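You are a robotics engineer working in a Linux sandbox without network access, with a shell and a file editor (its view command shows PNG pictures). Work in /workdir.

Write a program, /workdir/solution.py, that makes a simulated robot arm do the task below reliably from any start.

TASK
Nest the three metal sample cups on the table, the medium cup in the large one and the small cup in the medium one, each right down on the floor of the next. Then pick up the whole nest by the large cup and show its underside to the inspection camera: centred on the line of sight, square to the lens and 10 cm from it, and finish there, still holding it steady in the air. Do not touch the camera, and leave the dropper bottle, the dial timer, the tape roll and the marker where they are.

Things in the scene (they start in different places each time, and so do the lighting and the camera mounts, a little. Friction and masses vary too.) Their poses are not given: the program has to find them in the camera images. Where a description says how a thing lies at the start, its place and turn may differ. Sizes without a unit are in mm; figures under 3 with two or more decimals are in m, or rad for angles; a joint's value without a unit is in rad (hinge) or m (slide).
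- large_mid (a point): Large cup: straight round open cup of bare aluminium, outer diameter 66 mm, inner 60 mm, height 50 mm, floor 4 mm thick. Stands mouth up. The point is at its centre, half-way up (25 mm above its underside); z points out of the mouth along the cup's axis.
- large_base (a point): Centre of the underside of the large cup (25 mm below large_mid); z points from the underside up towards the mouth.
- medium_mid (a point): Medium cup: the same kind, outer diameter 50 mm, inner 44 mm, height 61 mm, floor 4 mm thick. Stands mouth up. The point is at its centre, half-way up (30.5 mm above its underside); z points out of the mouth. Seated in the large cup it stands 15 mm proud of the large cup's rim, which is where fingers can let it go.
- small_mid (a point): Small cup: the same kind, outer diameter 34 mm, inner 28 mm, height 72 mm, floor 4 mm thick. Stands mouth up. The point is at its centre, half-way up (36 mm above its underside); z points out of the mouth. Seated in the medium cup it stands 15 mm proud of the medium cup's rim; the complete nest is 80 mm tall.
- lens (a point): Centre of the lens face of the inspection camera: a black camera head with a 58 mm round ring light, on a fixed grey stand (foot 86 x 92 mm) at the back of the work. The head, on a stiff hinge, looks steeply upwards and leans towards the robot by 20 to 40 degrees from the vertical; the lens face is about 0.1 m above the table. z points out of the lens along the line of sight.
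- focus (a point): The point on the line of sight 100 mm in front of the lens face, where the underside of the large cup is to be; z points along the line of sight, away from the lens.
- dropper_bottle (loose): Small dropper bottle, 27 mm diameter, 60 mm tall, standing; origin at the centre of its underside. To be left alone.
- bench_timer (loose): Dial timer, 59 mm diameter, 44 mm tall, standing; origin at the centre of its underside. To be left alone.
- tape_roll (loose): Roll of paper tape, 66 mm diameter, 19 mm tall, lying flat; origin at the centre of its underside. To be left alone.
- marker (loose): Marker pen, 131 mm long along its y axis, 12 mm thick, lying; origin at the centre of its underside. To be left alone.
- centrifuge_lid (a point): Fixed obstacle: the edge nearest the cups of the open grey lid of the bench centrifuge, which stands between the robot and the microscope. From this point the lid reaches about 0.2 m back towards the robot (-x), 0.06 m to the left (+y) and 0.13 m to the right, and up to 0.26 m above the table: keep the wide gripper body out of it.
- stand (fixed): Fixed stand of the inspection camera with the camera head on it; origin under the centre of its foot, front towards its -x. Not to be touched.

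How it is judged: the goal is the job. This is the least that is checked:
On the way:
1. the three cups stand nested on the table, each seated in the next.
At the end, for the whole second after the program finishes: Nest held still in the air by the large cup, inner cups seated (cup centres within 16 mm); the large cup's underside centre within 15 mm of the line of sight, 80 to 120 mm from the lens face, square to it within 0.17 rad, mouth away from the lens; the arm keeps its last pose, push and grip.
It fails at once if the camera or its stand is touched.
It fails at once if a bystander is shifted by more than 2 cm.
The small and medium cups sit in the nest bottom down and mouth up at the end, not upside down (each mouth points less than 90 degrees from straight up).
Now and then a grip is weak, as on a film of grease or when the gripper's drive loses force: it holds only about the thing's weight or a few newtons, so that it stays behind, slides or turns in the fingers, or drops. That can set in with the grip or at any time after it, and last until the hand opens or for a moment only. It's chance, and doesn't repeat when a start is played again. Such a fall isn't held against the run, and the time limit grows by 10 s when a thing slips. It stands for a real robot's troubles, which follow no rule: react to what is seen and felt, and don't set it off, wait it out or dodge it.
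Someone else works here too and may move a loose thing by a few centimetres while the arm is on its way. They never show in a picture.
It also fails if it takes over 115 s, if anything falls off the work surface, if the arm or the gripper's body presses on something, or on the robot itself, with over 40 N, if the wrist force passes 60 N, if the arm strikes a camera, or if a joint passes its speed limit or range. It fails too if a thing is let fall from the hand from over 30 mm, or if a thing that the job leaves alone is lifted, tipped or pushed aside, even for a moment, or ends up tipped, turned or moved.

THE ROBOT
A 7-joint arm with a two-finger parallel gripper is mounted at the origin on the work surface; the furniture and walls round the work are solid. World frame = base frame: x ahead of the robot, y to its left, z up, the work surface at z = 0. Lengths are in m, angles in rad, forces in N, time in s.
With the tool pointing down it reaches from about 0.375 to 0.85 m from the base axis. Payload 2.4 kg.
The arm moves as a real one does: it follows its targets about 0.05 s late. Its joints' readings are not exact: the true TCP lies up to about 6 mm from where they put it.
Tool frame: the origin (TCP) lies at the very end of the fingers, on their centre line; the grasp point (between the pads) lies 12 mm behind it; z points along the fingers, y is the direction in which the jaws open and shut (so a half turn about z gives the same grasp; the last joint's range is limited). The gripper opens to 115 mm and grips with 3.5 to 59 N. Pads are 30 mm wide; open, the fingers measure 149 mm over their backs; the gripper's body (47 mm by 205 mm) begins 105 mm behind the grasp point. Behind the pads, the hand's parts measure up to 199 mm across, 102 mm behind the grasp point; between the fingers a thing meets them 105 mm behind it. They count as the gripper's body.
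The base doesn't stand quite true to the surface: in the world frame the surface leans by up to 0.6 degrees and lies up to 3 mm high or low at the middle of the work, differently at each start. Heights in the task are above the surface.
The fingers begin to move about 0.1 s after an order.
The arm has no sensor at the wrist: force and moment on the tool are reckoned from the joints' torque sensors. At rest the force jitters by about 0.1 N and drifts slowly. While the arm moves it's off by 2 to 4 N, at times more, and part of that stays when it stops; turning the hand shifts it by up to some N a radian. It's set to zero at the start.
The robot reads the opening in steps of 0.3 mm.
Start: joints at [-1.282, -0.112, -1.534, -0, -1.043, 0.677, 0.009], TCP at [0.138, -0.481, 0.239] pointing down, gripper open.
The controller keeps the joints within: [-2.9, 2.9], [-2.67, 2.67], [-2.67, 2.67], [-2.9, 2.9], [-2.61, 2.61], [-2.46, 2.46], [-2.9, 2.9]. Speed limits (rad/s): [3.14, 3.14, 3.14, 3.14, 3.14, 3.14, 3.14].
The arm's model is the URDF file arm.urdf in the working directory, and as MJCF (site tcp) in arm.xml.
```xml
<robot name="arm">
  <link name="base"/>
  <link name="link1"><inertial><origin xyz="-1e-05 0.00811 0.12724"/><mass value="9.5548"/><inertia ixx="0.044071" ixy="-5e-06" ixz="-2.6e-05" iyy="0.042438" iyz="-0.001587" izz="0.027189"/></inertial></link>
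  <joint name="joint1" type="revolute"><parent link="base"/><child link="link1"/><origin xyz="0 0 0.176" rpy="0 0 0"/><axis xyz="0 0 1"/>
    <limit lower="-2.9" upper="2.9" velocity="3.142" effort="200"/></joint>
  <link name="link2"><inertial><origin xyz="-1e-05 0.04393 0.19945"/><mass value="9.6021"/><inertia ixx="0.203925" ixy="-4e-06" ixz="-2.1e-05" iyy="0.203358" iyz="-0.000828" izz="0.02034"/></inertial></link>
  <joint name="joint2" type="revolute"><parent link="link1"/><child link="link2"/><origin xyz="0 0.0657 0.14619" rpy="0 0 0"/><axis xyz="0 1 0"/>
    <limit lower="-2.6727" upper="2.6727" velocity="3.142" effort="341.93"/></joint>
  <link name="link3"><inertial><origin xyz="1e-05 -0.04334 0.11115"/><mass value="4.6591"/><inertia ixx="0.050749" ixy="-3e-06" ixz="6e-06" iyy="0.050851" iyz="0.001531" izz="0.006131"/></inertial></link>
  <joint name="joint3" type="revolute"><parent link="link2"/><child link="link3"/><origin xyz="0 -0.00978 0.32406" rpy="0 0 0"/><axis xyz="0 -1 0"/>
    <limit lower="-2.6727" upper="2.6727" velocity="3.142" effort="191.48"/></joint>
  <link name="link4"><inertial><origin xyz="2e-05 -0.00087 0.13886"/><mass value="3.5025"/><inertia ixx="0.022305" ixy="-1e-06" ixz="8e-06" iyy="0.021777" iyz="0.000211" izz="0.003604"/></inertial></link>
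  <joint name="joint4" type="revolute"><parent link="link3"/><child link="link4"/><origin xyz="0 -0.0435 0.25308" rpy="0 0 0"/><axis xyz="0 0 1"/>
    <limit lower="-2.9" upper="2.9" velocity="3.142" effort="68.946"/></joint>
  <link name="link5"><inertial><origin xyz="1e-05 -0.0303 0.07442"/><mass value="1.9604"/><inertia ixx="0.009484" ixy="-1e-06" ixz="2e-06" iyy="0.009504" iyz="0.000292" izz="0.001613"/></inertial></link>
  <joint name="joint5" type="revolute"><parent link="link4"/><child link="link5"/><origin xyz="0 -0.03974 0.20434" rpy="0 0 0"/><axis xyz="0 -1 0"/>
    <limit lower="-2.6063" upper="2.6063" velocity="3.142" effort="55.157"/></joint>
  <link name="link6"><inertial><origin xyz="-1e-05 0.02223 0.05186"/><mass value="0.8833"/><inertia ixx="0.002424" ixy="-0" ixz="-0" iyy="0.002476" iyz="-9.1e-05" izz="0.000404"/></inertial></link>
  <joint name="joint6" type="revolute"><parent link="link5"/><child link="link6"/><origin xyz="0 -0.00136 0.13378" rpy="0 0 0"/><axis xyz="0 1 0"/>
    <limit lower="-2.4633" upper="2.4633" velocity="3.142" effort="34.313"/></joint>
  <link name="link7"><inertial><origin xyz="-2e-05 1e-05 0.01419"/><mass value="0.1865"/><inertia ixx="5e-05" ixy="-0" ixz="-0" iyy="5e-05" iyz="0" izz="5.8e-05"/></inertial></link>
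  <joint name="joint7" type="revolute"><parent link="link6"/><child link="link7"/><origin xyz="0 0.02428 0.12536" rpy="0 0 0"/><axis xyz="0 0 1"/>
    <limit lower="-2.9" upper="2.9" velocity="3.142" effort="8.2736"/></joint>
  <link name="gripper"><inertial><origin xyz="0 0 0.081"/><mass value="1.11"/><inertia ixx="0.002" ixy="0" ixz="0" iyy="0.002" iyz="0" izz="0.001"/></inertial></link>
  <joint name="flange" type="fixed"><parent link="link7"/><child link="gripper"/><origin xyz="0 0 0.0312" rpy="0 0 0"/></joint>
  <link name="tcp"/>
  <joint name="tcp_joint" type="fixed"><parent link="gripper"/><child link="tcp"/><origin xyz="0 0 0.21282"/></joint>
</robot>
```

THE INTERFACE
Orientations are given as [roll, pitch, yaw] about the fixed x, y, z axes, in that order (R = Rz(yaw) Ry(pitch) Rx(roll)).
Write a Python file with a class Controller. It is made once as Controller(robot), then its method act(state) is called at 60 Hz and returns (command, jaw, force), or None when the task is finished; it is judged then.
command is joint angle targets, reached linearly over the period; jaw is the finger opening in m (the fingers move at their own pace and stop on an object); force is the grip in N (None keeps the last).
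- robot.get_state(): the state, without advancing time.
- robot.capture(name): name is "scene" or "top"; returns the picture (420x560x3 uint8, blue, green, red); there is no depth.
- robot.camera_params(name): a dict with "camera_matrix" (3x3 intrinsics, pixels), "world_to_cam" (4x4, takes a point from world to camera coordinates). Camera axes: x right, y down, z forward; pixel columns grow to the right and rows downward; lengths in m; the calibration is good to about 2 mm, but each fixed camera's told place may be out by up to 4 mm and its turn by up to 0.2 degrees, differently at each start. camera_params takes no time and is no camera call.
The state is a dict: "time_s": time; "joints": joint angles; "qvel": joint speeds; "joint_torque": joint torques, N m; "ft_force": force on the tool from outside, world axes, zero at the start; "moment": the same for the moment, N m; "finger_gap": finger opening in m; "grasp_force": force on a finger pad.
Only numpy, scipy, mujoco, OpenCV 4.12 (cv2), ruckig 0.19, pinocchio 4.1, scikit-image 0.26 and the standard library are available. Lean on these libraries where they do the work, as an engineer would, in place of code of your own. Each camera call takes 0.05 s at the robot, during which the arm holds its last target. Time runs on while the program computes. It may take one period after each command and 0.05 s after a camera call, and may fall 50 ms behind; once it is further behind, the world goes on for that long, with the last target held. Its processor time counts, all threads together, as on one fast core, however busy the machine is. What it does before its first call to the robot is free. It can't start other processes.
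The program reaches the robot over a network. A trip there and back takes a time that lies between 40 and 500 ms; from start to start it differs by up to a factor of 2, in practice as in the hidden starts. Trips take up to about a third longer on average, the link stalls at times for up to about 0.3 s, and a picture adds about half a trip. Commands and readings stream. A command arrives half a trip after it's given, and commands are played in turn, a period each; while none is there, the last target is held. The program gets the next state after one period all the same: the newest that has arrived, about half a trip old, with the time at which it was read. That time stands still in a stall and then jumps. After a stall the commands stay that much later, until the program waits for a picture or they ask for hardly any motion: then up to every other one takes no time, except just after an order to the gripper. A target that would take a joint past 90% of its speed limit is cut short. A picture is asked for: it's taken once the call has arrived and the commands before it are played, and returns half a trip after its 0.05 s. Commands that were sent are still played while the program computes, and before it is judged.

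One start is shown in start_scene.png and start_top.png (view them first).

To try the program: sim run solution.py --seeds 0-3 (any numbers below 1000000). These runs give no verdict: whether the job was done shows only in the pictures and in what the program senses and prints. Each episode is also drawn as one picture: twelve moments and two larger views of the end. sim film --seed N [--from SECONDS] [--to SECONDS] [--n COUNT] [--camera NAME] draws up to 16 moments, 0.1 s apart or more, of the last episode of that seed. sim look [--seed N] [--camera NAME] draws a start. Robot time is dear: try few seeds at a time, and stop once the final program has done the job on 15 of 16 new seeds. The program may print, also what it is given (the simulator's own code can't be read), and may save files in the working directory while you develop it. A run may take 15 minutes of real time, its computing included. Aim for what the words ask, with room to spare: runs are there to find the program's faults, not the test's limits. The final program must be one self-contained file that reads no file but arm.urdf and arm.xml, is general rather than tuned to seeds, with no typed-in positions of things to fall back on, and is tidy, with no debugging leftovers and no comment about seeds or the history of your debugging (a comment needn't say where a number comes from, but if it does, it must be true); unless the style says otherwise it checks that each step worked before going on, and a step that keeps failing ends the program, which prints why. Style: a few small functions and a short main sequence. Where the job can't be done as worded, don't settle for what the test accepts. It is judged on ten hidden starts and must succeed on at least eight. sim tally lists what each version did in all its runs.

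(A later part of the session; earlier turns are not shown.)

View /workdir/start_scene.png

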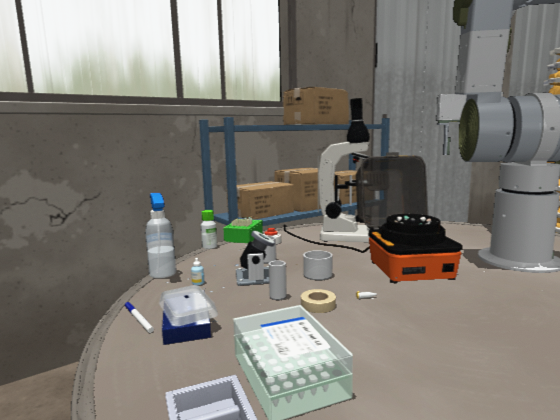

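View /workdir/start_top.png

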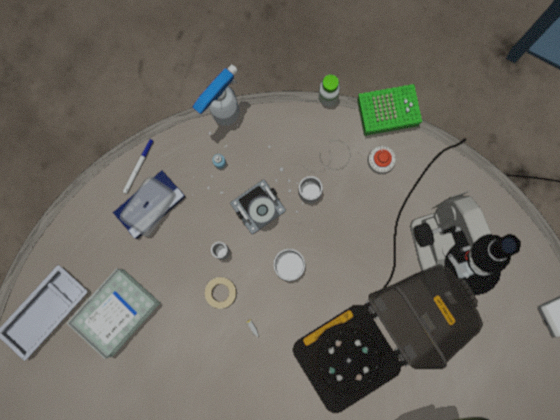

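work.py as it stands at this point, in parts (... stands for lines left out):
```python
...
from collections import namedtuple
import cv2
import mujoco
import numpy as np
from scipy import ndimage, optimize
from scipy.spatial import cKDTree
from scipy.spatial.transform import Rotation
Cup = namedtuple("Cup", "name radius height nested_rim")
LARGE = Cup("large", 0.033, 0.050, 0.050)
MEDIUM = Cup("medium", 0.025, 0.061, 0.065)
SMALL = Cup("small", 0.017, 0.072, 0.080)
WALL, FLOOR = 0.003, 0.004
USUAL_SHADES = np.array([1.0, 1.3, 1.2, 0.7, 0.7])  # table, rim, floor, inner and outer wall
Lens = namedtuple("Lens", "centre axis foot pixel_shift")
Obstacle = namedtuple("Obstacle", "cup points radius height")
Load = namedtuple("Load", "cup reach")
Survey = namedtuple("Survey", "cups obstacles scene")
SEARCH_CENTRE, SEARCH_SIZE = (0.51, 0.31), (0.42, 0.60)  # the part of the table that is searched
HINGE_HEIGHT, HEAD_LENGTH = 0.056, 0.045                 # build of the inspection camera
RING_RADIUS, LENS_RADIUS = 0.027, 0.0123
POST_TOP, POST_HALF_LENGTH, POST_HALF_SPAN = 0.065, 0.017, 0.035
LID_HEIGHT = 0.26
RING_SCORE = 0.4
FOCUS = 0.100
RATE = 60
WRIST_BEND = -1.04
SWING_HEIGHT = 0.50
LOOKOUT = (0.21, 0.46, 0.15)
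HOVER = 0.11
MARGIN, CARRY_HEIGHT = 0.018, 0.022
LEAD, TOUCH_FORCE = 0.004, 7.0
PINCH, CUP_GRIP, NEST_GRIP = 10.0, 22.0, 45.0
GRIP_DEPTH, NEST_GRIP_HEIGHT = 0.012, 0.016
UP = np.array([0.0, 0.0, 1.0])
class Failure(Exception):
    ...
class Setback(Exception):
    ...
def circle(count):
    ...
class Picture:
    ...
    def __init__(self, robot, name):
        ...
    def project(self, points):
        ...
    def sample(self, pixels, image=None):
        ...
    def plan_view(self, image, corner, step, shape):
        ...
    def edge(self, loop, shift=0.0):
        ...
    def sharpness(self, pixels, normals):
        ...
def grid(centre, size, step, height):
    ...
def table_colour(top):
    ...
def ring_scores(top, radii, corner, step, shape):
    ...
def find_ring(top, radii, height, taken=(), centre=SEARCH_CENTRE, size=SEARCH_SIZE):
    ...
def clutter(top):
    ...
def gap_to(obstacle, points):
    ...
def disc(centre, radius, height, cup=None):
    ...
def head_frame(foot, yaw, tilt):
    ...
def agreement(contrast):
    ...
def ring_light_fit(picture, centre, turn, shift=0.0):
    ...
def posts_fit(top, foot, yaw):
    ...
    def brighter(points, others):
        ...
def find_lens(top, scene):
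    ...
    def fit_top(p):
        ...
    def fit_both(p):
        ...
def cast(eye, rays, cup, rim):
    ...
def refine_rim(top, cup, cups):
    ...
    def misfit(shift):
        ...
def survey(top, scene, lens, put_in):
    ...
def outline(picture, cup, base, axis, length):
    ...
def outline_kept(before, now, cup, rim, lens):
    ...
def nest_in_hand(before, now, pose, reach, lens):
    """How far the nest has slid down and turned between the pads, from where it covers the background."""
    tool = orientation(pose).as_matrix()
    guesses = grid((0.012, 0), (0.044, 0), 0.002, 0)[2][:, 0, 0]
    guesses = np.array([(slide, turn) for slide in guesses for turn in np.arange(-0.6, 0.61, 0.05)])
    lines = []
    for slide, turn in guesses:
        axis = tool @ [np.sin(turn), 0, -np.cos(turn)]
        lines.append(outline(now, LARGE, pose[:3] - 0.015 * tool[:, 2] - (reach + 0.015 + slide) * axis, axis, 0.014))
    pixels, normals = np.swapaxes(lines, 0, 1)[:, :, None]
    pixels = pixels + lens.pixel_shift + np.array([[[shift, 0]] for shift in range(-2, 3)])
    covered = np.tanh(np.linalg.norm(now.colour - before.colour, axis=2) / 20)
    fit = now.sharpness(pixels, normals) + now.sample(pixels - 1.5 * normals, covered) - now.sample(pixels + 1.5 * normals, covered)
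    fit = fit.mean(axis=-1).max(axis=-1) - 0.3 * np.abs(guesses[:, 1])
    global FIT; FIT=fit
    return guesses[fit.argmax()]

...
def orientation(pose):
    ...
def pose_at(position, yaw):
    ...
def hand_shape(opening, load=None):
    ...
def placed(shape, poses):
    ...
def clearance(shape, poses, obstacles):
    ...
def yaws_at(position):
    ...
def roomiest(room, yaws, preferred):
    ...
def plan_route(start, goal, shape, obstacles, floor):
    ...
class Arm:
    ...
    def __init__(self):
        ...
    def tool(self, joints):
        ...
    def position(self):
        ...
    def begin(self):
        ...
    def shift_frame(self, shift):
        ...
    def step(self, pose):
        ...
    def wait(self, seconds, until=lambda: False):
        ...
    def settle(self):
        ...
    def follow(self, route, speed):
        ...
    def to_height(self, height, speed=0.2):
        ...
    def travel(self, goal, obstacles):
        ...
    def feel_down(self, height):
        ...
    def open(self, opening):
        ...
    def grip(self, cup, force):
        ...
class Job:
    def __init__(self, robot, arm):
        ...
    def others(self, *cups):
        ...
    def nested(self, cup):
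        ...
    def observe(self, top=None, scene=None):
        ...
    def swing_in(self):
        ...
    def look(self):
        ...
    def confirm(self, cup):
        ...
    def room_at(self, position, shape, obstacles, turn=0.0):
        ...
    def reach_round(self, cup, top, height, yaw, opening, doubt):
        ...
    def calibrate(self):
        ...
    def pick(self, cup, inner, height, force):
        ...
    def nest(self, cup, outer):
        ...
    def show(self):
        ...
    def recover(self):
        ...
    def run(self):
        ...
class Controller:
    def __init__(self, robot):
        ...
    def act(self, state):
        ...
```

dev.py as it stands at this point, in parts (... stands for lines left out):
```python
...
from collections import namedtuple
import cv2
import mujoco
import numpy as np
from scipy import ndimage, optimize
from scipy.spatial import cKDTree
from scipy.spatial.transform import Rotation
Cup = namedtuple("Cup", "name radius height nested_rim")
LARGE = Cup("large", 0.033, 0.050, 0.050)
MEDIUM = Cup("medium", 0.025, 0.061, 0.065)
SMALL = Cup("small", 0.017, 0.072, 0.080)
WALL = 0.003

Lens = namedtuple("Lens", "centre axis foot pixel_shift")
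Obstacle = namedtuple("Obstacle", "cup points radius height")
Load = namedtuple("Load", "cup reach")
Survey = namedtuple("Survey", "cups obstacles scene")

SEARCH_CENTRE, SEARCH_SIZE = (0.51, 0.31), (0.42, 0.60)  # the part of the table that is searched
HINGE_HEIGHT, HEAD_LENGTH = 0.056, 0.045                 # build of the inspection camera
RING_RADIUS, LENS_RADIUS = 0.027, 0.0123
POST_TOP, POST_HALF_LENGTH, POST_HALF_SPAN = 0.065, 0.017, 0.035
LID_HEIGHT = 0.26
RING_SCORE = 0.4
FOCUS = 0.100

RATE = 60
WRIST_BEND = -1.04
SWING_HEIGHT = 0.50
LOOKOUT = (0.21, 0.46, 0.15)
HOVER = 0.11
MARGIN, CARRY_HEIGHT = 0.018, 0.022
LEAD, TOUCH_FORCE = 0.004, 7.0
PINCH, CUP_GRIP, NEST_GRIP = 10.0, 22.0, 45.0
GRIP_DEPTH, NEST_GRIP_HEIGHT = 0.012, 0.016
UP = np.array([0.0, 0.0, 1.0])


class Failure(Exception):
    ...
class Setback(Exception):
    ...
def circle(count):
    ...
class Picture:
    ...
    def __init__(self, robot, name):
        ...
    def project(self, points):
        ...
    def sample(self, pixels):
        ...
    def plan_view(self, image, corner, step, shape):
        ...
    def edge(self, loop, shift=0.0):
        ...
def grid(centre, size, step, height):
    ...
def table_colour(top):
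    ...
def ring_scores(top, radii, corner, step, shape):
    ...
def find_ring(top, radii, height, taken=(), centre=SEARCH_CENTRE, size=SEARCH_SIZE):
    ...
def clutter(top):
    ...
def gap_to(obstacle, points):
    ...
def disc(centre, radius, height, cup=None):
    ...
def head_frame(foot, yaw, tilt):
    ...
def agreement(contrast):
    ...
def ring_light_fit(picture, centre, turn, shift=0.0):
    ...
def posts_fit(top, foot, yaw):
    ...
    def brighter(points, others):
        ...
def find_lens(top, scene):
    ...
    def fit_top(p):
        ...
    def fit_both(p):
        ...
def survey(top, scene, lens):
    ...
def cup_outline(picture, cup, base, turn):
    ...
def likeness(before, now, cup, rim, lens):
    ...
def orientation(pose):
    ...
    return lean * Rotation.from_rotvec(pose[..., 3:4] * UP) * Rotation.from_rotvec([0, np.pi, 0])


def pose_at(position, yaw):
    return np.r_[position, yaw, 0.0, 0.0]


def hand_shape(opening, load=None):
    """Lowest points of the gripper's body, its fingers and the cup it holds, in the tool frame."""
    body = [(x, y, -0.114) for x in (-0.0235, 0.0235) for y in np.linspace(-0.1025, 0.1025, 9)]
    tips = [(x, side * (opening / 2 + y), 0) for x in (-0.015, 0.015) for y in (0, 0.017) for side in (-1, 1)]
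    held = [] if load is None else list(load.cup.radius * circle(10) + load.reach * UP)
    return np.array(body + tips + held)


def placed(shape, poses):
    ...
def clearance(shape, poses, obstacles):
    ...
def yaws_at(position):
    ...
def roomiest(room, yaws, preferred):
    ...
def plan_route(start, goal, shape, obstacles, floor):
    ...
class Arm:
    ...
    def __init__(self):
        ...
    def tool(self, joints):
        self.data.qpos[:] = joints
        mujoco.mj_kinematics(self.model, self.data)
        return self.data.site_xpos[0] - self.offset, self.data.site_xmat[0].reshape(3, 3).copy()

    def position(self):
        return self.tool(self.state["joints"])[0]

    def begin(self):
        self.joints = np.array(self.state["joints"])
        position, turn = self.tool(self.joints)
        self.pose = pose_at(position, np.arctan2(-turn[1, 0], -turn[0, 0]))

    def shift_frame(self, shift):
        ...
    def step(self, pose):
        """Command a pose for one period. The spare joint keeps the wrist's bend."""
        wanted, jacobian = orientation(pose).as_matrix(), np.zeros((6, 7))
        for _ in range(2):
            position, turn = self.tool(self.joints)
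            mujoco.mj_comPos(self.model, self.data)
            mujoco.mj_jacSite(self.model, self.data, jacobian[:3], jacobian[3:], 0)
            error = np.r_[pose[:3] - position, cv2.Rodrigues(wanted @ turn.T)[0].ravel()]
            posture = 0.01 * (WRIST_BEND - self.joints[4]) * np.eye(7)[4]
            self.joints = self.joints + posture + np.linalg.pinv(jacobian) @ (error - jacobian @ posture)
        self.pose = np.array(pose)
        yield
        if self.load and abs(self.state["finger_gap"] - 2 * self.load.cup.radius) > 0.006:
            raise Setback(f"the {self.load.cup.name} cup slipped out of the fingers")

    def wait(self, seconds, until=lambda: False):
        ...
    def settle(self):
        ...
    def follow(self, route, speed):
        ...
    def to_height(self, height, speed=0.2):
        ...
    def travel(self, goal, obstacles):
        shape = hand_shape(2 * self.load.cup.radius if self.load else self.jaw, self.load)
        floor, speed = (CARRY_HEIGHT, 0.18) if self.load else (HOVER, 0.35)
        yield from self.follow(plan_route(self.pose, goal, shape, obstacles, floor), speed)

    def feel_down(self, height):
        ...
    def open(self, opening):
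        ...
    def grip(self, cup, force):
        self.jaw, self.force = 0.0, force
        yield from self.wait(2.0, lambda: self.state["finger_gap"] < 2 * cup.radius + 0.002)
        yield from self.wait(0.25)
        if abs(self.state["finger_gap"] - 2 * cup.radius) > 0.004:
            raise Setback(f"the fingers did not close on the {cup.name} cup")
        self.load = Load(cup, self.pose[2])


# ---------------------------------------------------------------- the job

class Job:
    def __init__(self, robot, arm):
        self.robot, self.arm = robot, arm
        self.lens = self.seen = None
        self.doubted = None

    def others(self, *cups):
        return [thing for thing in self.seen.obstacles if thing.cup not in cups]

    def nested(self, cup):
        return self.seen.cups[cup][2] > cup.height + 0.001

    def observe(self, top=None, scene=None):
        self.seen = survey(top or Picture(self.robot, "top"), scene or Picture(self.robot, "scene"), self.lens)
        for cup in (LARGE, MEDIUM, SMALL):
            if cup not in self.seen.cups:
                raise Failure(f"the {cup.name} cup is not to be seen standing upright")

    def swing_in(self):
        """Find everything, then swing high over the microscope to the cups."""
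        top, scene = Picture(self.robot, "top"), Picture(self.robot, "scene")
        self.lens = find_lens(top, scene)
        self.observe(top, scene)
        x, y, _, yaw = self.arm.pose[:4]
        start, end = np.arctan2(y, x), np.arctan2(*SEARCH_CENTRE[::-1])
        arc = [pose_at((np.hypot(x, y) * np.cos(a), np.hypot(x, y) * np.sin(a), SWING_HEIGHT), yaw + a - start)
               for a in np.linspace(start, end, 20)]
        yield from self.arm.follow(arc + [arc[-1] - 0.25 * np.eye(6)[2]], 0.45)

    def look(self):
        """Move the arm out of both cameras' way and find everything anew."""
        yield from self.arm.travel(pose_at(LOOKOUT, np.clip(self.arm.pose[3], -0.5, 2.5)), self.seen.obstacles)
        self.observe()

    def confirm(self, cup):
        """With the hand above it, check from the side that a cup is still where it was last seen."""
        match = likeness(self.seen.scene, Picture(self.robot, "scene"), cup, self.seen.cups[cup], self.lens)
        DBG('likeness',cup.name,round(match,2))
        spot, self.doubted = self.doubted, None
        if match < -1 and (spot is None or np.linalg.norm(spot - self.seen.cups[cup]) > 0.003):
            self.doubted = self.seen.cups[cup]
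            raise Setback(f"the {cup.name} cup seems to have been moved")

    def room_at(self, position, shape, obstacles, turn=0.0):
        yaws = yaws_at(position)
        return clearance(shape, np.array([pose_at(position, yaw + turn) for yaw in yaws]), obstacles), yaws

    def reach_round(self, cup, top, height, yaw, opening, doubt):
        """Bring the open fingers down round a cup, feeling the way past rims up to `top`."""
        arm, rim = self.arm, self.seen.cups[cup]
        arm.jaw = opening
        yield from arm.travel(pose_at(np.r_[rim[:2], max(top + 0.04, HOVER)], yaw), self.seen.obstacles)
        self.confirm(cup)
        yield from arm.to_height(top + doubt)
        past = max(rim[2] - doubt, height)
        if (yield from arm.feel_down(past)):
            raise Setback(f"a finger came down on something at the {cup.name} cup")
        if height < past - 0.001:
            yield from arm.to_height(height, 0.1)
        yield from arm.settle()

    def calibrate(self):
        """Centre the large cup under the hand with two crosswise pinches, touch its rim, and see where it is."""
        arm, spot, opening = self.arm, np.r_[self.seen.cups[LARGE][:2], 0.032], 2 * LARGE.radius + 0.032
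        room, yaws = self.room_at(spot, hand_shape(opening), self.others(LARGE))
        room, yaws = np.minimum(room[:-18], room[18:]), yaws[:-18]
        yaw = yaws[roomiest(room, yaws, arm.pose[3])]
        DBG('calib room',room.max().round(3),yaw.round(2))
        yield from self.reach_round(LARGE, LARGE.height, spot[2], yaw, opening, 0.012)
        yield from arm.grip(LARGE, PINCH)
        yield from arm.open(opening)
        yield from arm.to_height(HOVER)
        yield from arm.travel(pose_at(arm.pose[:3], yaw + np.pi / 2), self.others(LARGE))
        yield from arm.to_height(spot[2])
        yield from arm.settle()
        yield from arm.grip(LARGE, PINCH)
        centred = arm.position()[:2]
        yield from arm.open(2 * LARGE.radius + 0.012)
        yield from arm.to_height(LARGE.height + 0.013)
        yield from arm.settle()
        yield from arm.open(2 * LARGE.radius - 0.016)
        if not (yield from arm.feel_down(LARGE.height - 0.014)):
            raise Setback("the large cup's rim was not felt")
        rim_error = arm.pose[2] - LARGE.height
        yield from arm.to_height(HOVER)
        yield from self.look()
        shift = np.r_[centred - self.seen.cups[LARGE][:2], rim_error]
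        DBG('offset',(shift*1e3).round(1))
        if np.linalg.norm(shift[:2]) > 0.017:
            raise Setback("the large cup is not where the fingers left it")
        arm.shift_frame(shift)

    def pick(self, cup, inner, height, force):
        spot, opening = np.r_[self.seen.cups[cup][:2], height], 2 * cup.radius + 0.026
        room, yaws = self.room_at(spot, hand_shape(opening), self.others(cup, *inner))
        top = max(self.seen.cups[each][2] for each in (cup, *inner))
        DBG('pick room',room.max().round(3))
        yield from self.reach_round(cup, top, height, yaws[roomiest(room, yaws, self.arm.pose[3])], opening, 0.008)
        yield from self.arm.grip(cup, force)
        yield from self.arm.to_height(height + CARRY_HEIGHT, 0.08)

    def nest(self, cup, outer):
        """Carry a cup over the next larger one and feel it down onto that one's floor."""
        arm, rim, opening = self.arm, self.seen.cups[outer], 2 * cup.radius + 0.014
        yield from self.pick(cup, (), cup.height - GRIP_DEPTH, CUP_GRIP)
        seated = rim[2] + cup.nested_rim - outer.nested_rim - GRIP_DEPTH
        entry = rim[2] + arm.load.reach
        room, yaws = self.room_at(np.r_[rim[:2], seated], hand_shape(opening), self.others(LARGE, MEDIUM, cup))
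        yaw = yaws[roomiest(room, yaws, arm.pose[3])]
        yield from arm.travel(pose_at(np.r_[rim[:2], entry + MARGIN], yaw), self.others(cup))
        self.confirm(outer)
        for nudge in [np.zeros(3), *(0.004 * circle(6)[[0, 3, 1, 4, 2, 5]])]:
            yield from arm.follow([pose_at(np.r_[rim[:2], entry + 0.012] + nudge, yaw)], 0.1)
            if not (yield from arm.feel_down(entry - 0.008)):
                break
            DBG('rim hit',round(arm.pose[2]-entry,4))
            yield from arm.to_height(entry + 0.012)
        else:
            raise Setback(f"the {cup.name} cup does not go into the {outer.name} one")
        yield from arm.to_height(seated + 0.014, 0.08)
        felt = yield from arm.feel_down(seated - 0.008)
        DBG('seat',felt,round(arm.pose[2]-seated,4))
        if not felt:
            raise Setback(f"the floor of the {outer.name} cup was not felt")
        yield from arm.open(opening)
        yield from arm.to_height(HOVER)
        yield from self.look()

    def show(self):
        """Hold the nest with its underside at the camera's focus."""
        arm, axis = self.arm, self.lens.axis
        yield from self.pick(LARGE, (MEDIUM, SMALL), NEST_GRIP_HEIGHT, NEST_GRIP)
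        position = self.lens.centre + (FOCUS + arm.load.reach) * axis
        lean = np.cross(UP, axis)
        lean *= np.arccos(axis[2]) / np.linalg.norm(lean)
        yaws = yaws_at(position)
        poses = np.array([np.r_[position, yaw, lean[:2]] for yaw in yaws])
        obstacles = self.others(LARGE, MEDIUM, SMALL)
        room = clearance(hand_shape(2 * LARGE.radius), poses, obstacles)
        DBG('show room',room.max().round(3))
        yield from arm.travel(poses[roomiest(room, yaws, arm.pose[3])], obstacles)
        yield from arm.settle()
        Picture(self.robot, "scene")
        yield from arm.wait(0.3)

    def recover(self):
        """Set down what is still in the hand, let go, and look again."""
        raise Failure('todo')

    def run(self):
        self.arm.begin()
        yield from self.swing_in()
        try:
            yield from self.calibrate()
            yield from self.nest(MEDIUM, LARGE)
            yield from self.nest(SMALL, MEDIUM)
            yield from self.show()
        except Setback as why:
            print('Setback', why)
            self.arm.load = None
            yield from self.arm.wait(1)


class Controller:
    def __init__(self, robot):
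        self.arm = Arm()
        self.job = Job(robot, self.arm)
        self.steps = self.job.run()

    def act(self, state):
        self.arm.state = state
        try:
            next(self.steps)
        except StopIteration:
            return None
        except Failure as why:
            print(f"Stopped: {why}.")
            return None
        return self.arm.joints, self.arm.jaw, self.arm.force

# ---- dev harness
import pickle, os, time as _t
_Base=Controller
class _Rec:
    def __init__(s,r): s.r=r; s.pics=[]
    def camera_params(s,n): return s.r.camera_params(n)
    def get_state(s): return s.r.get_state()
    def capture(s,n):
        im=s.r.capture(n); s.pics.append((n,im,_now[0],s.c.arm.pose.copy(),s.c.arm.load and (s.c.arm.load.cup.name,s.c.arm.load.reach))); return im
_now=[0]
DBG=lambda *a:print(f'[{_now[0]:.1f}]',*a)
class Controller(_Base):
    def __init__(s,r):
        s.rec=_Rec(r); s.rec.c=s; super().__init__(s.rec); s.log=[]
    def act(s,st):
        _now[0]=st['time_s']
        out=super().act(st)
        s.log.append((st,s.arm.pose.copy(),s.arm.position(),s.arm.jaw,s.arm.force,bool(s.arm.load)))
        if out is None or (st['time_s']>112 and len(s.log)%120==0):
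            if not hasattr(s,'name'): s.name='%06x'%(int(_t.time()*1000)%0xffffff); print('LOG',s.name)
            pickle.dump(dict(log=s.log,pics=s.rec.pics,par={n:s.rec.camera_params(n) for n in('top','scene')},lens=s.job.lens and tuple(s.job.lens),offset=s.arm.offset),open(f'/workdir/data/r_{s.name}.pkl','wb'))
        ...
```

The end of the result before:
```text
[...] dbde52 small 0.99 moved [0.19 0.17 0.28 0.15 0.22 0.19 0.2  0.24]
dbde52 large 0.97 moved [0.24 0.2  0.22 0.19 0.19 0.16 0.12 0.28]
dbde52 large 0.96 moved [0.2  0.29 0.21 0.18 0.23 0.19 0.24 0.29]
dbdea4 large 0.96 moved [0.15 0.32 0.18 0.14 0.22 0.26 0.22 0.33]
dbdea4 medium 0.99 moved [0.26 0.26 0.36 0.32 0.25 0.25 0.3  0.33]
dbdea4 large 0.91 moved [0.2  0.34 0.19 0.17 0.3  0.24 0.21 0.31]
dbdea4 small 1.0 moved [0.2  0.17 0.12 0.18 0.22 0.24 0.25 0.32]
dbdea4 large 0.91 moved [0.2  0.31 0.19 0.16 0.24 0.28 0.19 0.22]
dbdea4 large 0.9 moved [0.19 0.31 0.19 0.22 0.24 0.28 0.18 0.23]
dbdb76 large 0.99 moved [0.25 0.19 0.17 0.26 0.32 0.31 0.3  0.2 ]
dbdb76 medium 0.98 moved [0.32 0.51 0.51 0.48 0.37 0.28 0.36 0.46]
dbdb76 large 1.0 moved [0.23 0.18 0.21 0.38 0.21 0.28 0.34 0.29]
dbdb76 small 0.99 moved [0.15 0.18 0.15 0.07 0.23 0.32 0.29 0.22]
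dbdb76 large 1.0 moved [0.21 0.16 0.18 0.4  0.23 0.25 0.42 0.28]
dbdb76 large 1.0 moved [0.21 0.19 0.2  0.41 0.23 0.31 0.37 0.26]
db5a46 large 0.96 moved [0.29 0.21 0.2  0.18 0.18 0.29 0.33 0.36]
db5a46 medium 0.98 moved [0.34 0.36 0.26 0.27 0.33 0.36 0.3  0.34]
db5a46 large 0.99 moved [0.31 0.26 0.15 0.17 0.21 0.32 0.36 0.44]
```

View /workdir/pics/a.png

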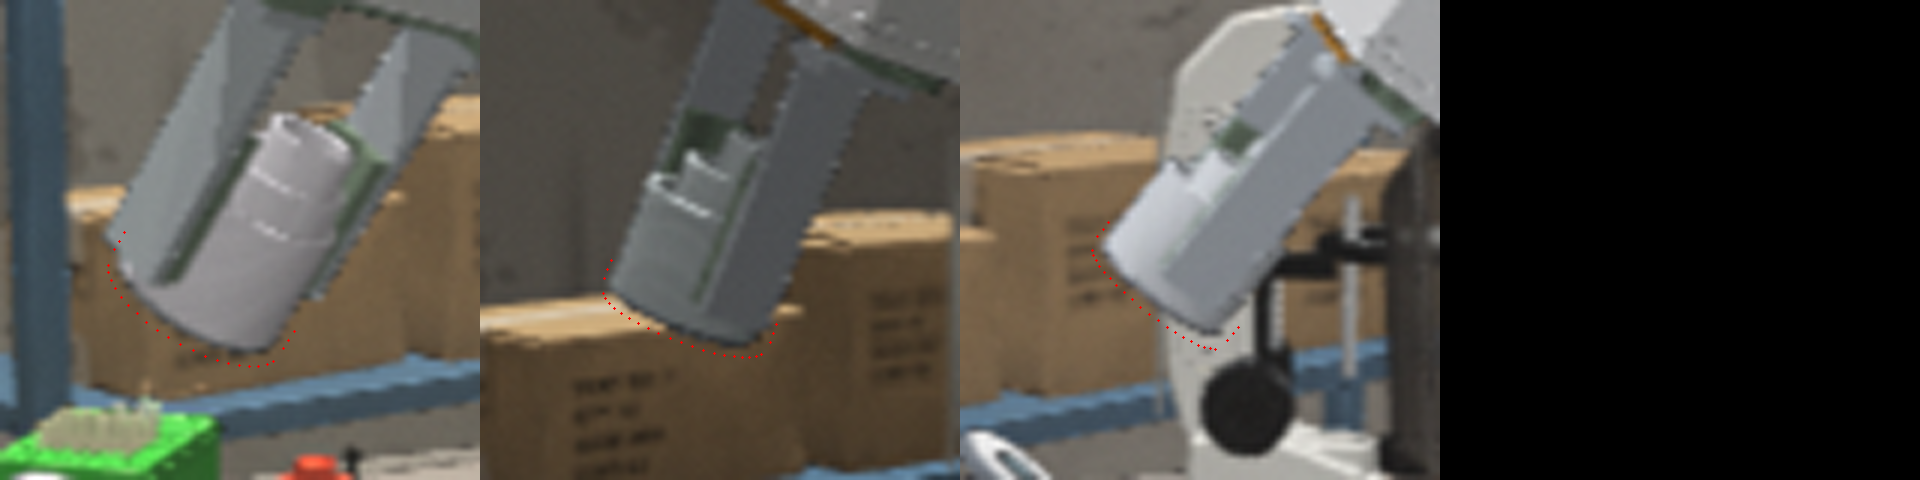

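```bash
cd /workdir; python3 - <<'E'
s=open('work.py').read()
def rep(a,b):
    global s
    assert s.count(a)==1,a
    s=s.replace(a,b)
rep("- 0.3 * np.abs(guesses[:, 1])\n    global FIT; FIT=fit","- 0.6 * np.abs(guesses[:, 1])")
rep('WRIST_BEND = -1.04','POSTURE, POSTURE_PULL = np.array([0, 0, -1.6, 0, -1.04, 0, 0]), np.array([0, 0.01, 0.01, 0, 0.01, 0, 0])')
rep('0.01 * (WRIST_BEND - self.joints[4]) * np.eye(7)[4]','POSTURE_PULL * (POSTURE - self.joints)')
rep("The spare joint keeps the wrist's bend.","The spare joint keeps the arm from folding up.")
rep('Load = namedtuple("Load", "cup reach")','Load = namedtuple("Load", "cup reach origin")')
rep('Load(cup, self.pose[2])','Load(cup, self.pose[2], self.pose.copy())')
rep('''        if self.load and abs(self.state["finger_gap"] - 2 * self.load.cup.radius) > 0.006:
            raise Setback(f"the {self.load.cup.name} cup slipped out of the fingers")
''','''        if self.load and not self.holds(self.load.cup):
            cup, self.load = self.load.cup, None
            raise Setback(f"the {cup.name} cup slipped out of the fingers")
''')
rep('''    def begin(self):''','''    def holds(self, cup):
        return abs(self.state["finger_gap"] - 2 * cup.radius) < 0.005

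    def grips_firmly(self):
        return self.state["grasp_force"] > 0.6 * self.force

    def begin(self):''')
rep('''        if abs(self.state["finger_gap"] - 2 * cup.radius) > 0.004:''','''        if not self.holds(cup):''')
rep('''        floor, speed = (CARRY_HEIGHT, 0.18) if self.load''','''        floor, speed = (carry_height(self.load), 0.18) if self.load''')
rep('def hand_shape','''def carry_height(load):
    """So high that a cup that slides down leaves the fingers before it can drag on the table."""
    return load.cup.height - load.reach + 0.010


def hand_shape''')
rep('MARGIN, CARRY_HEIGHT = 0.018, 0.022','MARGIN = 0.018')
a=s.index('class Job:'); b=s.index('class Controller')
s=s[:a]+'''class Job:
    def __init__(self, robot, arm):
        self.robot, self.arm = robot, arm
        self.lens = self.seen = self.doubted = None
        self.put_in = set()

    def others(self, *cups):
        return [thing for thing in self.seen.obstacles if thing.cup not in cups]

    def nested(self, cup):
        return self.seen.cups[cup][2] > cup.height + 0.001

    def contents(self, cup):
        """The cup and those that stand in it."""
        return [other for other, rim in self.seen.cups.items()
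                if other.radius <= cup.radius and np.linalg.norm(rim[:2] - self.seen.cups[cup][:2]) < cup.radius]

    def observe(self):
        top, scene = Picture(self.robot, "top"), Picture(self.robot, "scene")
        self.lens = self.lens or find_lens(top, scene)
        self.seen = survey(top, scene, self.lens, self.put_in)
        for cup in (LARGE, MEDIUM, SMALL):
            if cup not in self.seen.cups:
                raise Failure(f"the {cup.name} cup is not to be seen standing upright")
        self.put_in = set(filter(self.nested, self.put_in))

    def swing_in(self):
        """Swing high over the microscope to the cups."""
        x, y, _, yaw = self.arm.pose[:4]
        start, end = np.arctan2(y, x), np.arctan2(*SEARCH_CENTRE[::-1])
        arc = [pose_at((np.hypot(x, y) * np.cos(a), np.hypot(x, y) * np.sin(a), SWING_HEIGHT), yaw + a - start)
               for a in np.linspace(start, end, 20)]
        yield from self.arm.follow(arc + [pose_at(np.r_[arc[-1][:2], 0.25], arc[-1][3])], 0.42)

    def look(self):
        """Move the arm out of both cameras' way and find everything anew."""
        yield from self.arm.to_height(max(self.arm.pose[2], HOVER))
        yield from self.arm.travel(pose_at(LOOKOUT, np.clip(self.arm.pose[3], -0.5, 2.5)), self.seen.obstacles)
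        self.observe()

    def confirm(self, cup):
        """With the hand above it, check from the side that a cup is still where it was last seen."""
        rim, doubted, self.doubted = self.seen.cups[cup], self.doubted, None
        kept = outline_kept(self.seen.scene, Picture(self.robot, "scene"), cup, rim, self.lens)
        DBG('kept',cup.name,round(kept,2))
        if kept < 0.7 and (doubted is None or np.linalg.norm(doubted - rim) > 0.003):
            self.doubted = rim
            raise Setback(f"the {cup.name} cup seems to have been moved")

    def room_at(self, position, opening, obstacles):
        yaws = yaws_at(position)
        return clearance(hand_shape(opening), np.array([pose_at(position, yaw) for yaw in yaws]), obstacles), yaws

    def reach_round(self, cup, height, yaw, opening, doubt):
        """Bring the open fingers down round a cup, feeling the way from `doubt` above to `doubt` below its rims."""
        arm, rim = self.arm, self.seen.cups[cup]
        arm.jaw = opening
        yield from arm.travel(pose_at(np.r_[rim[:2], HOVER], yaw), self.seen.obstacles)
        self.confirm(cup)
        yield from arm.to_height(max(self.seen.cups[each][2] for each in self.contents(cup)) + doubt)
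        if (yield from arm.feel_down(rim[2] - doubt)):
            raise Setback(f"a finger came down on something at the {cup.name} cup")
        yield from arm.to_height(height, 0.1)
        yield from arm.settle()

    def calibrate(self):
        """Centre the large cup under the hand with two crosswise pinches, touch its rim, and see where it is."""
        arm, spot, opening = self.arm, np.r_[self.seen.cups[LARGE][:2], 0.032], 2 * LARGE.radius + 0.032
        room, yaws = self.room_at(spot, opening, self.others(LARGE))
        quarter = np.searchsorted(yaws, yaws[0] + 1.57)
        yaw = yaws[roomiest(np.minimum(room[:-quarter], room[quarter:]), yaws[:-quarter], arm.pose[3] - np.pi / 4)]
        DBG('calib room',np.minimum(room[:-quarter], room[quarter:]).max().round(3),yaw.round(2))
        yield from self.reach_round(LARGE, spot[2], yaw, opening, 0.012)
        yield from arm.grip(LARGE, PINCH)
        yield from arm.open(opening)
        yield from arm.to_height(HOVER)
        yield from arm.travel(pose_at(arm.pose[:3], yaw + np.pi / 2), self.others(LARGE))
        self.confirm(LARGE)
        yield from arm.to_height(spot[2])
        yield from arm.settle()
        yield from arm.grip(LARGE, PINCH)
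        centred = arm.position()[:2]
        yield from arm.open(2 * LARGE.radius + 0.012)
        yield from arm.to_height(LARGE.height + 0.013)
        yield from arm.settle()
        yield from arm.open(2 * LARGE.radius - 0.016)
        if not (yield from arm.feel_down(LARGE.height - 0.014)):
            raise Setback("the large cup's rim was not felt")
        rim_error = arm.pose[2] - LARGE.height
        yield from self.look()
        shift = np.r_[centred - self.seen.cups[LARGE][:2], rim_error]
        DBG('offset',(shift*1e3).round(1))
        if np.linalg.norm(shift[:2]) > 0.016:
            raise Setback("the large cup is not where the fingers left it")
        arm.shift_frame(shift)

    def pick(self, cup, height, force):
        arm, opening = self.arm, 2 * cup.radius + 0.026
        room, yaws = self.room_at(np.r_[self.seen.cups[cup][:2], height], opening, self.others(*self.contents(cup)))
        DBG('pick room',room.max().round(3))
        yield from self.reach_round(cup, height, yaws[roomiest(room, yaws, arm.pose[3])], opening, 0.007)
        yield from arm.grip(cup, force)
        DBG('grip',cup.name,round(arm.state['grasp_force'],1))
        if not arm.grips_firmly():
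            raise Setback(f"the grip on the {cup.name} cup is weak")
        yield from arm.to_height(height + carry_height(arm.load), 0.08)
        yield from arm.settle()

    def nest(self, cup, outer):
        """Carry a cup over the next larger one and feel it down onto that one's floor."""
        arm, rim, opening = self.arm, self.seen.cups[outer], 2 * cup.radius + 0.014
        yield from self.pick(cup, cup.height - GRIP_DEPTH, CUP_GRIP)
        entry, seated = rim[2] + arm.load.reach, rim[2] - outer.height + FLOOR + arm.load.reach
        room, yaws = self.room_at(np.r_[rim[:2], seated], opening, self.others(LARGE, outer, *self.contents(cup)))
        yaw = yaws[roomiest(room, yaws, arm.pose[3])]
        yield from arm.travel(pose_at(np.r_[rim[:2], entry + MARGIN], yaw), self.others(*self.contents(cup)))
        self.confirm(LARGE)
        for nudge in [np.zeros(3), *(0.004 * circle(6)[[0, 3, 1, 4, 2, 5]])]:
            yield from arm.follow([pose_at(np.r_[rim[:2], entry + 0.012] + nudge, yaw)], 0.1)
            if not (yield from arm.feel_down(entry - 0.008)):
                break
            DBG('rim hit',round(arm.pose[2]-entry,4))
            yield from arm.to_height(entry + 0.012)
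        else:
            raise Setback(f"the {cup.name} cup does not go into the {outer.name} one")
        self.put_in.add(cup)
        yield from arm.to_height(seated + 0.014, 0.08)
        if not (yield from arm.feel_down(seated - 0.010)):
            raise Setback(f"the floor of the {outer.name} cup was not felt")
        DBG('seat',round(arm.pose[2]-seated,4))
        yield from arm.open(opening)
        yield from self.look()
        if not self.nested(cup):
            raise Setback(f"the {cup.name} cup did not end up in the {outer.name} one")

    def show(self):
        """Hold the nest with its underside at the camera's focus, and check it from the side."""
        arm, axis = self.arm, self.lens.axis
        position = self.lens.centre + (FOCUS + NEST_GRIP_HEIGHT) * axis
        lean = np.cross(UP, axis)
        lean *= np.arccos(axis[2]) / np.linalg.norm(lean)
        yaws, obstacles = yaws_at(position), self.others(LARGE, MEDIUM, SMALL)
        poses = np.array([np.r_[position, yaw, lean[:2]] for yaw in yaws])
        room = clearance(hand_shape(2 * LARGE.radius), poses, obstacles)
        DBG('show room',room.max().round(3))
        yield from self.pick(LARGE, NEST_GRIP_HEIGHT, NEST_GRIP)
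        yield from arm.travel(poses[roomiest(room, yaws, arm.pose[3])], obstacles)
        slide = yield from self.check_hold(0.0, 0.011)
        yield from arm.follow([arm.pose + np.r_[slide * axis, 0, 0, 0]], 0.05)
        yield from self.check_hold(slide, 0.005)

    def check_hold(self, expected, tolerance):
        arm = self.arm
        yield from arm.settle()
        slide, turn = nest_in_hand(self.seen.scene, Picture(self.robot, "scene"), arm.pose, arm.load.reach, self.lens)
        yield from arm.wait(0.1)
        DBG('hold',round(slide,3),round(turn,2),round(arm.state['grasp_force'],1))
        if abs(slide - expected) > tolerance or abs(turn) > 0.12 or not arm.grips_firmly():
            raise Setback("the nest is not held firmly and squarely")
        return slide

    def put_back(self):
        """Set down what is in the hand and let go."""
        arm, load = self.arm, self.arm.load
        if load and np.linalg.norm(arm.pose - load.origin) > 0.002:
            above = load.origin + np.r_[carry_height(load) * UP, 0, 0, 0]
            yield from arm.travel(above, self.others(*self.contents(load.cup)))
        yield from arm.wait(0.5)
        if arm.state["finger_gap"] > 0.028 and arm.jaw == 0:
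            yield from arm.feel_down(0.006)
        yield from arm.open(max(arm.jaw, arm.state["finger_gap"] + 0.014))

    def run(self):
        self.arm.begin()
        self.observe()
        yield from self.swing_in()
        for attempt in range(ATTEMPTS):
            try:
                if attempt:
                    yield from self.put_back()
                    yield from self.look()
                if not self.arm.offset.any():
                    yield from self.calibrate()
                for cup, outer in ((MEDIUM, LARGE), (SMALL, MEDIUM)):
                    if not self.nested(cup):
                        yield from self.nest(cup, outer)
                yield from self.show()
                print("Done: the nest is held at the camera's focus.")
                return
            except Setback as why:
                print(f"Setback at {self.arm.state['time_s']:.0f} s: {why}.")
        raise Failure("too many setbacks")


'''+s[b:]
rep('HOVER = 0.11','HOVER = 0.11\nATTEMPTS = 7')
open('work.py','w').write(s)
E
cat work.py harness.txt > dev.py; cat > run.sh <<'E'
cat work.py harness.txt > dev.py; sim run dev.py --seeds $1 > last.txt; cat last.txt >> all.txt
python3 - <<'P'
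import re
t=open('last.txt').read()
t=re.sub(r'\n    \[[\d.]+\] (large|medium|small) \[.*?\] ',r' \1:',t); t=re.sub(r'array|\(forces sm.*?\)|, [\d.]+ s of it.*?computed','',t)
t=re.sub(r'\n    \[[\d.]+\] (kept|pick room|grip|show room|calib room|offset|  refined)',r' | \1',t); t=re.sub(r'seed \d+ drawn.*\n','',t)
print(t)
P
ls -t pics/film* | head -1
E
bash run.sh 7-12
```

```text
seed 7: ran (80.88 s)
  peaks : {'wrist_N': 14.37, 'joint_speed': 0.72}
  printed:
    [0.0] lens [0.6601 0.2444] [ 8.7 27.1] [1.8 0.5] 7.03 283 large:0.54 medium:0.68 small:0.73 |   refined [([465., 314.]), ([564.3, 219. ]), ([480. , 478.6])] | calib room 0.02 -0.28 | kept large 0.96 | kept large 0.65
    Setback at 12 s: the large cup seems to have been moved. large:0.57 medium:0.68 small:0.73 |   refined [([466.3, 318.9]), ([564.3, 218.9]), ([480. , 478.6])] | calib room 0.015 0.51 | kept large 0.96 | kept large 0.95 large:0.57 medium:0.68 small:0.73 |   refined [([471.5, 322.7]), ([564.2, 219. ]), ([480. , 478.6])] | offset [-5.2 -3.8 -1.6] | pick room 0.025 | kept medium 0.98 | grip medium 9.6
    Setback at 36 s: the grip on the medium cup is weak. large:0.57 medium:0.68 small:0.73 |   refined [([471.6, 322.8]), ([566.9, 218.7]), ([479.9, 478.5])] | pick room 0.024 | kept medium 0.98 | grip medium 22.0 | kept large 0.98
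    [52.4] seat -0.0002 large:0.78 medium:0.27 small:0.73 |   refined [([471.5, 323. ]), ([472.7, 323.8]), ([480. , 478.6])] | pick room 0.04 | kept small 0.96 | grip small 22.0 | kept large 0.99
    [65.8] seat -0.0017 large:0.75 medium:0.26 small:0.3 |   refined [([471.6, 323.3]), ([472.7, 324.2]), ([475.6, 324.6])] | show room 0.04 | pick room 0.04 | kept large 0.98 | grip large 45.0
    [78.5] hold -0.002 0.0 45.0
    [79.3] hold -0.002 -0.05 45.0
    Done: the nest is held at the camera's focus.
    LOG e36f91
seed 8: ran (93.0 s)
  peaks : {'wrist_N': 16.41, 'joint_speed': 0.75}; upsets: ['medium was moved 16 mm at 6.0 s']
  printed:
    [0.0] lens [0.6182 0.2851] [28.8 35.5] [-1.5 -0.6] 5.98 272 large:0.7 medium:0.5 small:0.75 |   refined [([529.8, 365.2]), ([361.7, 279.5]), ([522. , 226.1])] | calib room 0.002 -0.01 | kept large 0.97 | kept large 1.0 large:0.68 medium:0.49 small:0.74 |   refined [([532.2, 366.6]), ([370.6, 292.2]), ([522. , 226.1])] | offset [-2.5 -1.4 -3.4] | pick room 0.04 | kept medium 1.0 | grip medium 12.2
    Setback at 28 s: the grip on the medium cup is weak. large:0.69 medium:0.48 small:0.75 |   refined [([532.3, 366.7]), ([372.3, 294.3]), ([521.9, 226.1])] | pick room 0.04 | kept medium 1.0 | grip medium 22.0 | kept large 1.0
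    [44.8] seat -0.0015 large:0.85 medium:0.26 small:0.75 |   refined [([532. , 365.4]), ([532.5, 366.7]), ([522. , 226.1])] | pick room 0.035 | kept small 1.0 | grip small 3.6
    Setback at 54 s: the grip on the small cup is weak. large:0.85 medium:0.27 small:0.74 |   refined [([532.1, 365.3]), ([532.8, 366.7]), ([526.9, 229.4])] | pick room 0.029 | kept small 0.99 | grip small 22.0 | kept large 0.99
    [75.3] seat -0.0004 large:0.82 medium:0.28 small:0.33 |   refined [([532.3, 365.6]), ([533. , 367.5]), ([533.1, 369.4])] | show room 0.04 | pick room 0.015 | kept large 1.0 | grip large 45.0
    [90.4] hold -0.004 0.0 45.0
    [91.5] hold -0.004 0.0 45.0
    Done: the nest is held at the camera's focus.
    LOG e487ad
seed 9: ran (68.14 s)
  peaks : {'wrist_N': 9.95, 'joint_speed': 0.72}; upsets: ['medium was moved 22 mm at 19.4 s']
  printed:
    [0.0] lens [0.5856 0.312 ] [27.9 33.1] [3.1 1.5] 5.83 172 large:0.63 medium:0.67 small:0.88 |   refined [([629.7, 149.8]), ([459.2, 351.1]), ([545.1, 455.5])] | calib room 0.016 -0.46 | kept large 0.99 | kept large 0.84 large:0.61 medium:0.65 small:0.88 |   refined [([639.2, 153.1]), ([440.1, 340.3]), ([545. , 455.6])] | offset [-9.5 -3.4 -4.2] | pick room 0.04 | kept medium 0.99 | grip medium 22.0 | kept large 0.98
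    [33.3] seat -0.0015 large:0.77 medium:0.27 small:0.88 |   refined [([638.6, 152.1]), ([639. , 151.4]), ([545.2, 455.6])] | pick room 0.04 | kept small 0.99 | grip small 22.0 | kept large 0.99
    [50.2] seat -0.0005 large:0.72 medium:0.26 small:0.28 |   refined [([638.6, 151.8]), ([639.6, 151.2]), ([640.7, 150.3])] | show room 0.04 | pick room 0.04 | kept large 0.99 | grip large 44.9
    [65.7] hold -0.002 0.0 44.9
    [66.7] hold -0.002 0.0 44.9
    Done: the nest is held at the camera's focus.
    LOG e32e82
seed 10: ran (81.17 s)
  peaks : {'wrist_N': 17.59, 'joint_speed': 0.72}
  printed:
    [0.0] lens [0.6505 0.1965] [ 4.9 30.4] [ 0.8 -0.3] 6.63 296 large:0.68 medium:0.77 small:0.84 |   refined [([422.3, 386.8]), ([542.3, 346.9]), ([556.2, 128.3])] | calib room 0.016 -0.22 | kept large 0.99 | kept large 0.37
    Setback at 13 s: the large cup seems to have been moved. large:0.67 medium:0.77 small:0.83 |   refined [([425. , 392.8]), ([542.3, 346.9]), ([556.2, 128.4])] | calib room 0.015 0.57 | kept large 0.99 | kept large 0.96 large:0.65 medium:0.77 small:0.83 |   refined [([429.8, 398. ]), ([542.3, 346.7]), ([556.3, 128.4])] | offset [-4.6 -5.3 -0.4] | pick room 0.036 | kept medium 1.0 | grip medium 22.0 | kept large 0.94
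    [46.9] seat 0.0007 large:0.69 medium:0.24 small:0.83 |   refined [([429.4, 398.1]), ([429.4, 399.1]), ([556.4, 128.3])] | pick room 0.022 | kept small 1.0 | grip small 22.0 | kept large 0.94
    [63.6] seat 0.0015 large:0.69 medium:0.24 small:0.33 |   refined [([429.4, 398.2]), ([429.6, 399.2]), ([430., 400.])] | show room 0.04 | pick room 0.04 | kept large 0.93 | grip large 45.0
    [78.3] hold -0.006 0.0 45.0
    [79.5] hold -0.006 0.0 45.0
    Done: the nest is held at the camera's focus.
    LOG e31c76
seed 11: ran (67.05 s)
  peaks : {'wrist_N': 16.31, 'joint_speed': 0.72}
  printed:
    [0.0] lens [0.6207 0.1188] [ 0.6 25. ] [-1.4  0.4] 5.97 287 large:0.8 medium:0.91 small:0.94 |   refined [([548.7, 257.2]), ([447.2, 410.9]), ([570.2, 369. ])] | calib room 0.021 -0.26 | kept large 1.0 | kept large 0.99 large:0.82 medium:0.92 small:0.94 |   refined [([546.8, 259.4]), ([447.2, 410.9]), ([570.2, 369. ])] | offset [ 1.9 -2.2 -5.6] | pick room 0.04 | kept medium 1.0 | grip medium 22.0 | kept large 1.0
    [33.8] seat 0.0003 large:0.75 medium:0.27 small:0.94 |   refined [([547.4, 260.1]), ([548., 259.]), ([570.2, 368.8])] | pick room 0.04 | kept small 1.0 | grip small 22.0 | kept large 1.0
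    [49.3] seat -0.0002 large:0.73 medium:0.27 small:0.34 |   refined [([547.8, 259.5]), ([549.3, 257.7]), ([550.4, 258.4])] | show room 0.04 | pick room 0.04 | kept large 1.0 | grip large 45.0
    [64.5] hold 0.002 0.0 45.0
    [65.5] hold 0.0 0.0 45.0
    Done: the nest is held at the camera's focus.
    LOG e47c0d
seed 12: ran (94.19 s)
  peaks : {'wrist_N': 14.92, 'joint_speed': 0.75}
  printed:
    [0.0] lens [0.6035 0.4032] [ 6.4 27.6] [ 1.5 -1.2] 6.89 306 large:0.6 medium:0.69 small:0.72 |   refined [([467.2, 375. ]), ([567. , 289.2]), ([480.3, 518.2])] | calib room 0.016 -0.72 | kept large 0.98 | kept large 0.36
    Setback at 13 s: the large cup seems to have been moved. large:0.6 medium:0.69 small:0.72 |   refined [([472.8, 379.8]), ([567.1, 289.3]), ([480.3, 518.2])] | calib room 0.013 -0.63 | kept large 0.98 | kept large 0.43
    Setback at 24 s: the large cup seems to have been moved. large:0.6 medium:0.69 small:0.73 |   refined [([476.1, 385.2]), ([567.1, 289.3]), ([480.2, 518.2])] | calib room 0.013 -0.63 | kept large 0.97 | kept large 0.52
    Setback at 36 s: the large cup seems to have been moved. large:0.61 medium:0.69 small:0.73 |   refined [([479.6, 390.9]), ([567. , 289.3]), ([480.2, 518.2])] | calib room 0.009 0.86 | kept large 0.98 | kept large 0.96 large:0.61 medium:0.69 small:0.73 |   refined [([484.6, 396.1]), ([567.1, 289.3]), ([480.3, 518.2])] | offset [-4.9 -5.3 -2.5] | pick room 0.036 | kept medium 0.97 | grip medium 22.0 | kept large 0.99
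    [66.1] seat -0.0015 large:0.75 medium:0.29 small:0.72 |   refined [([484.5, 394.6]), ([484.7, 396.4]), ([480.3, 518.2])] | pick room 0.04 | kept small 0.98 | grip small 22.0 | kept large 1.0
    [79.3] seat -0.0001 large:0.75 medium:0.23 small:0.28 |   refined [([484.5, 394.6]), ([484.7, 396.2]), ([486.9, 397.6])] | show room 0.04 | pick room 0.028 | kept large 0.99 | grip large 45.0
    [91.9] hold -0.002 0.0 45.0
    [92.7] hold -0.002 0.0 45.0
    Done: the nest is held at the camera's focus.
    LOG e4d4d2
6 run

pics/film_29_12.png
```

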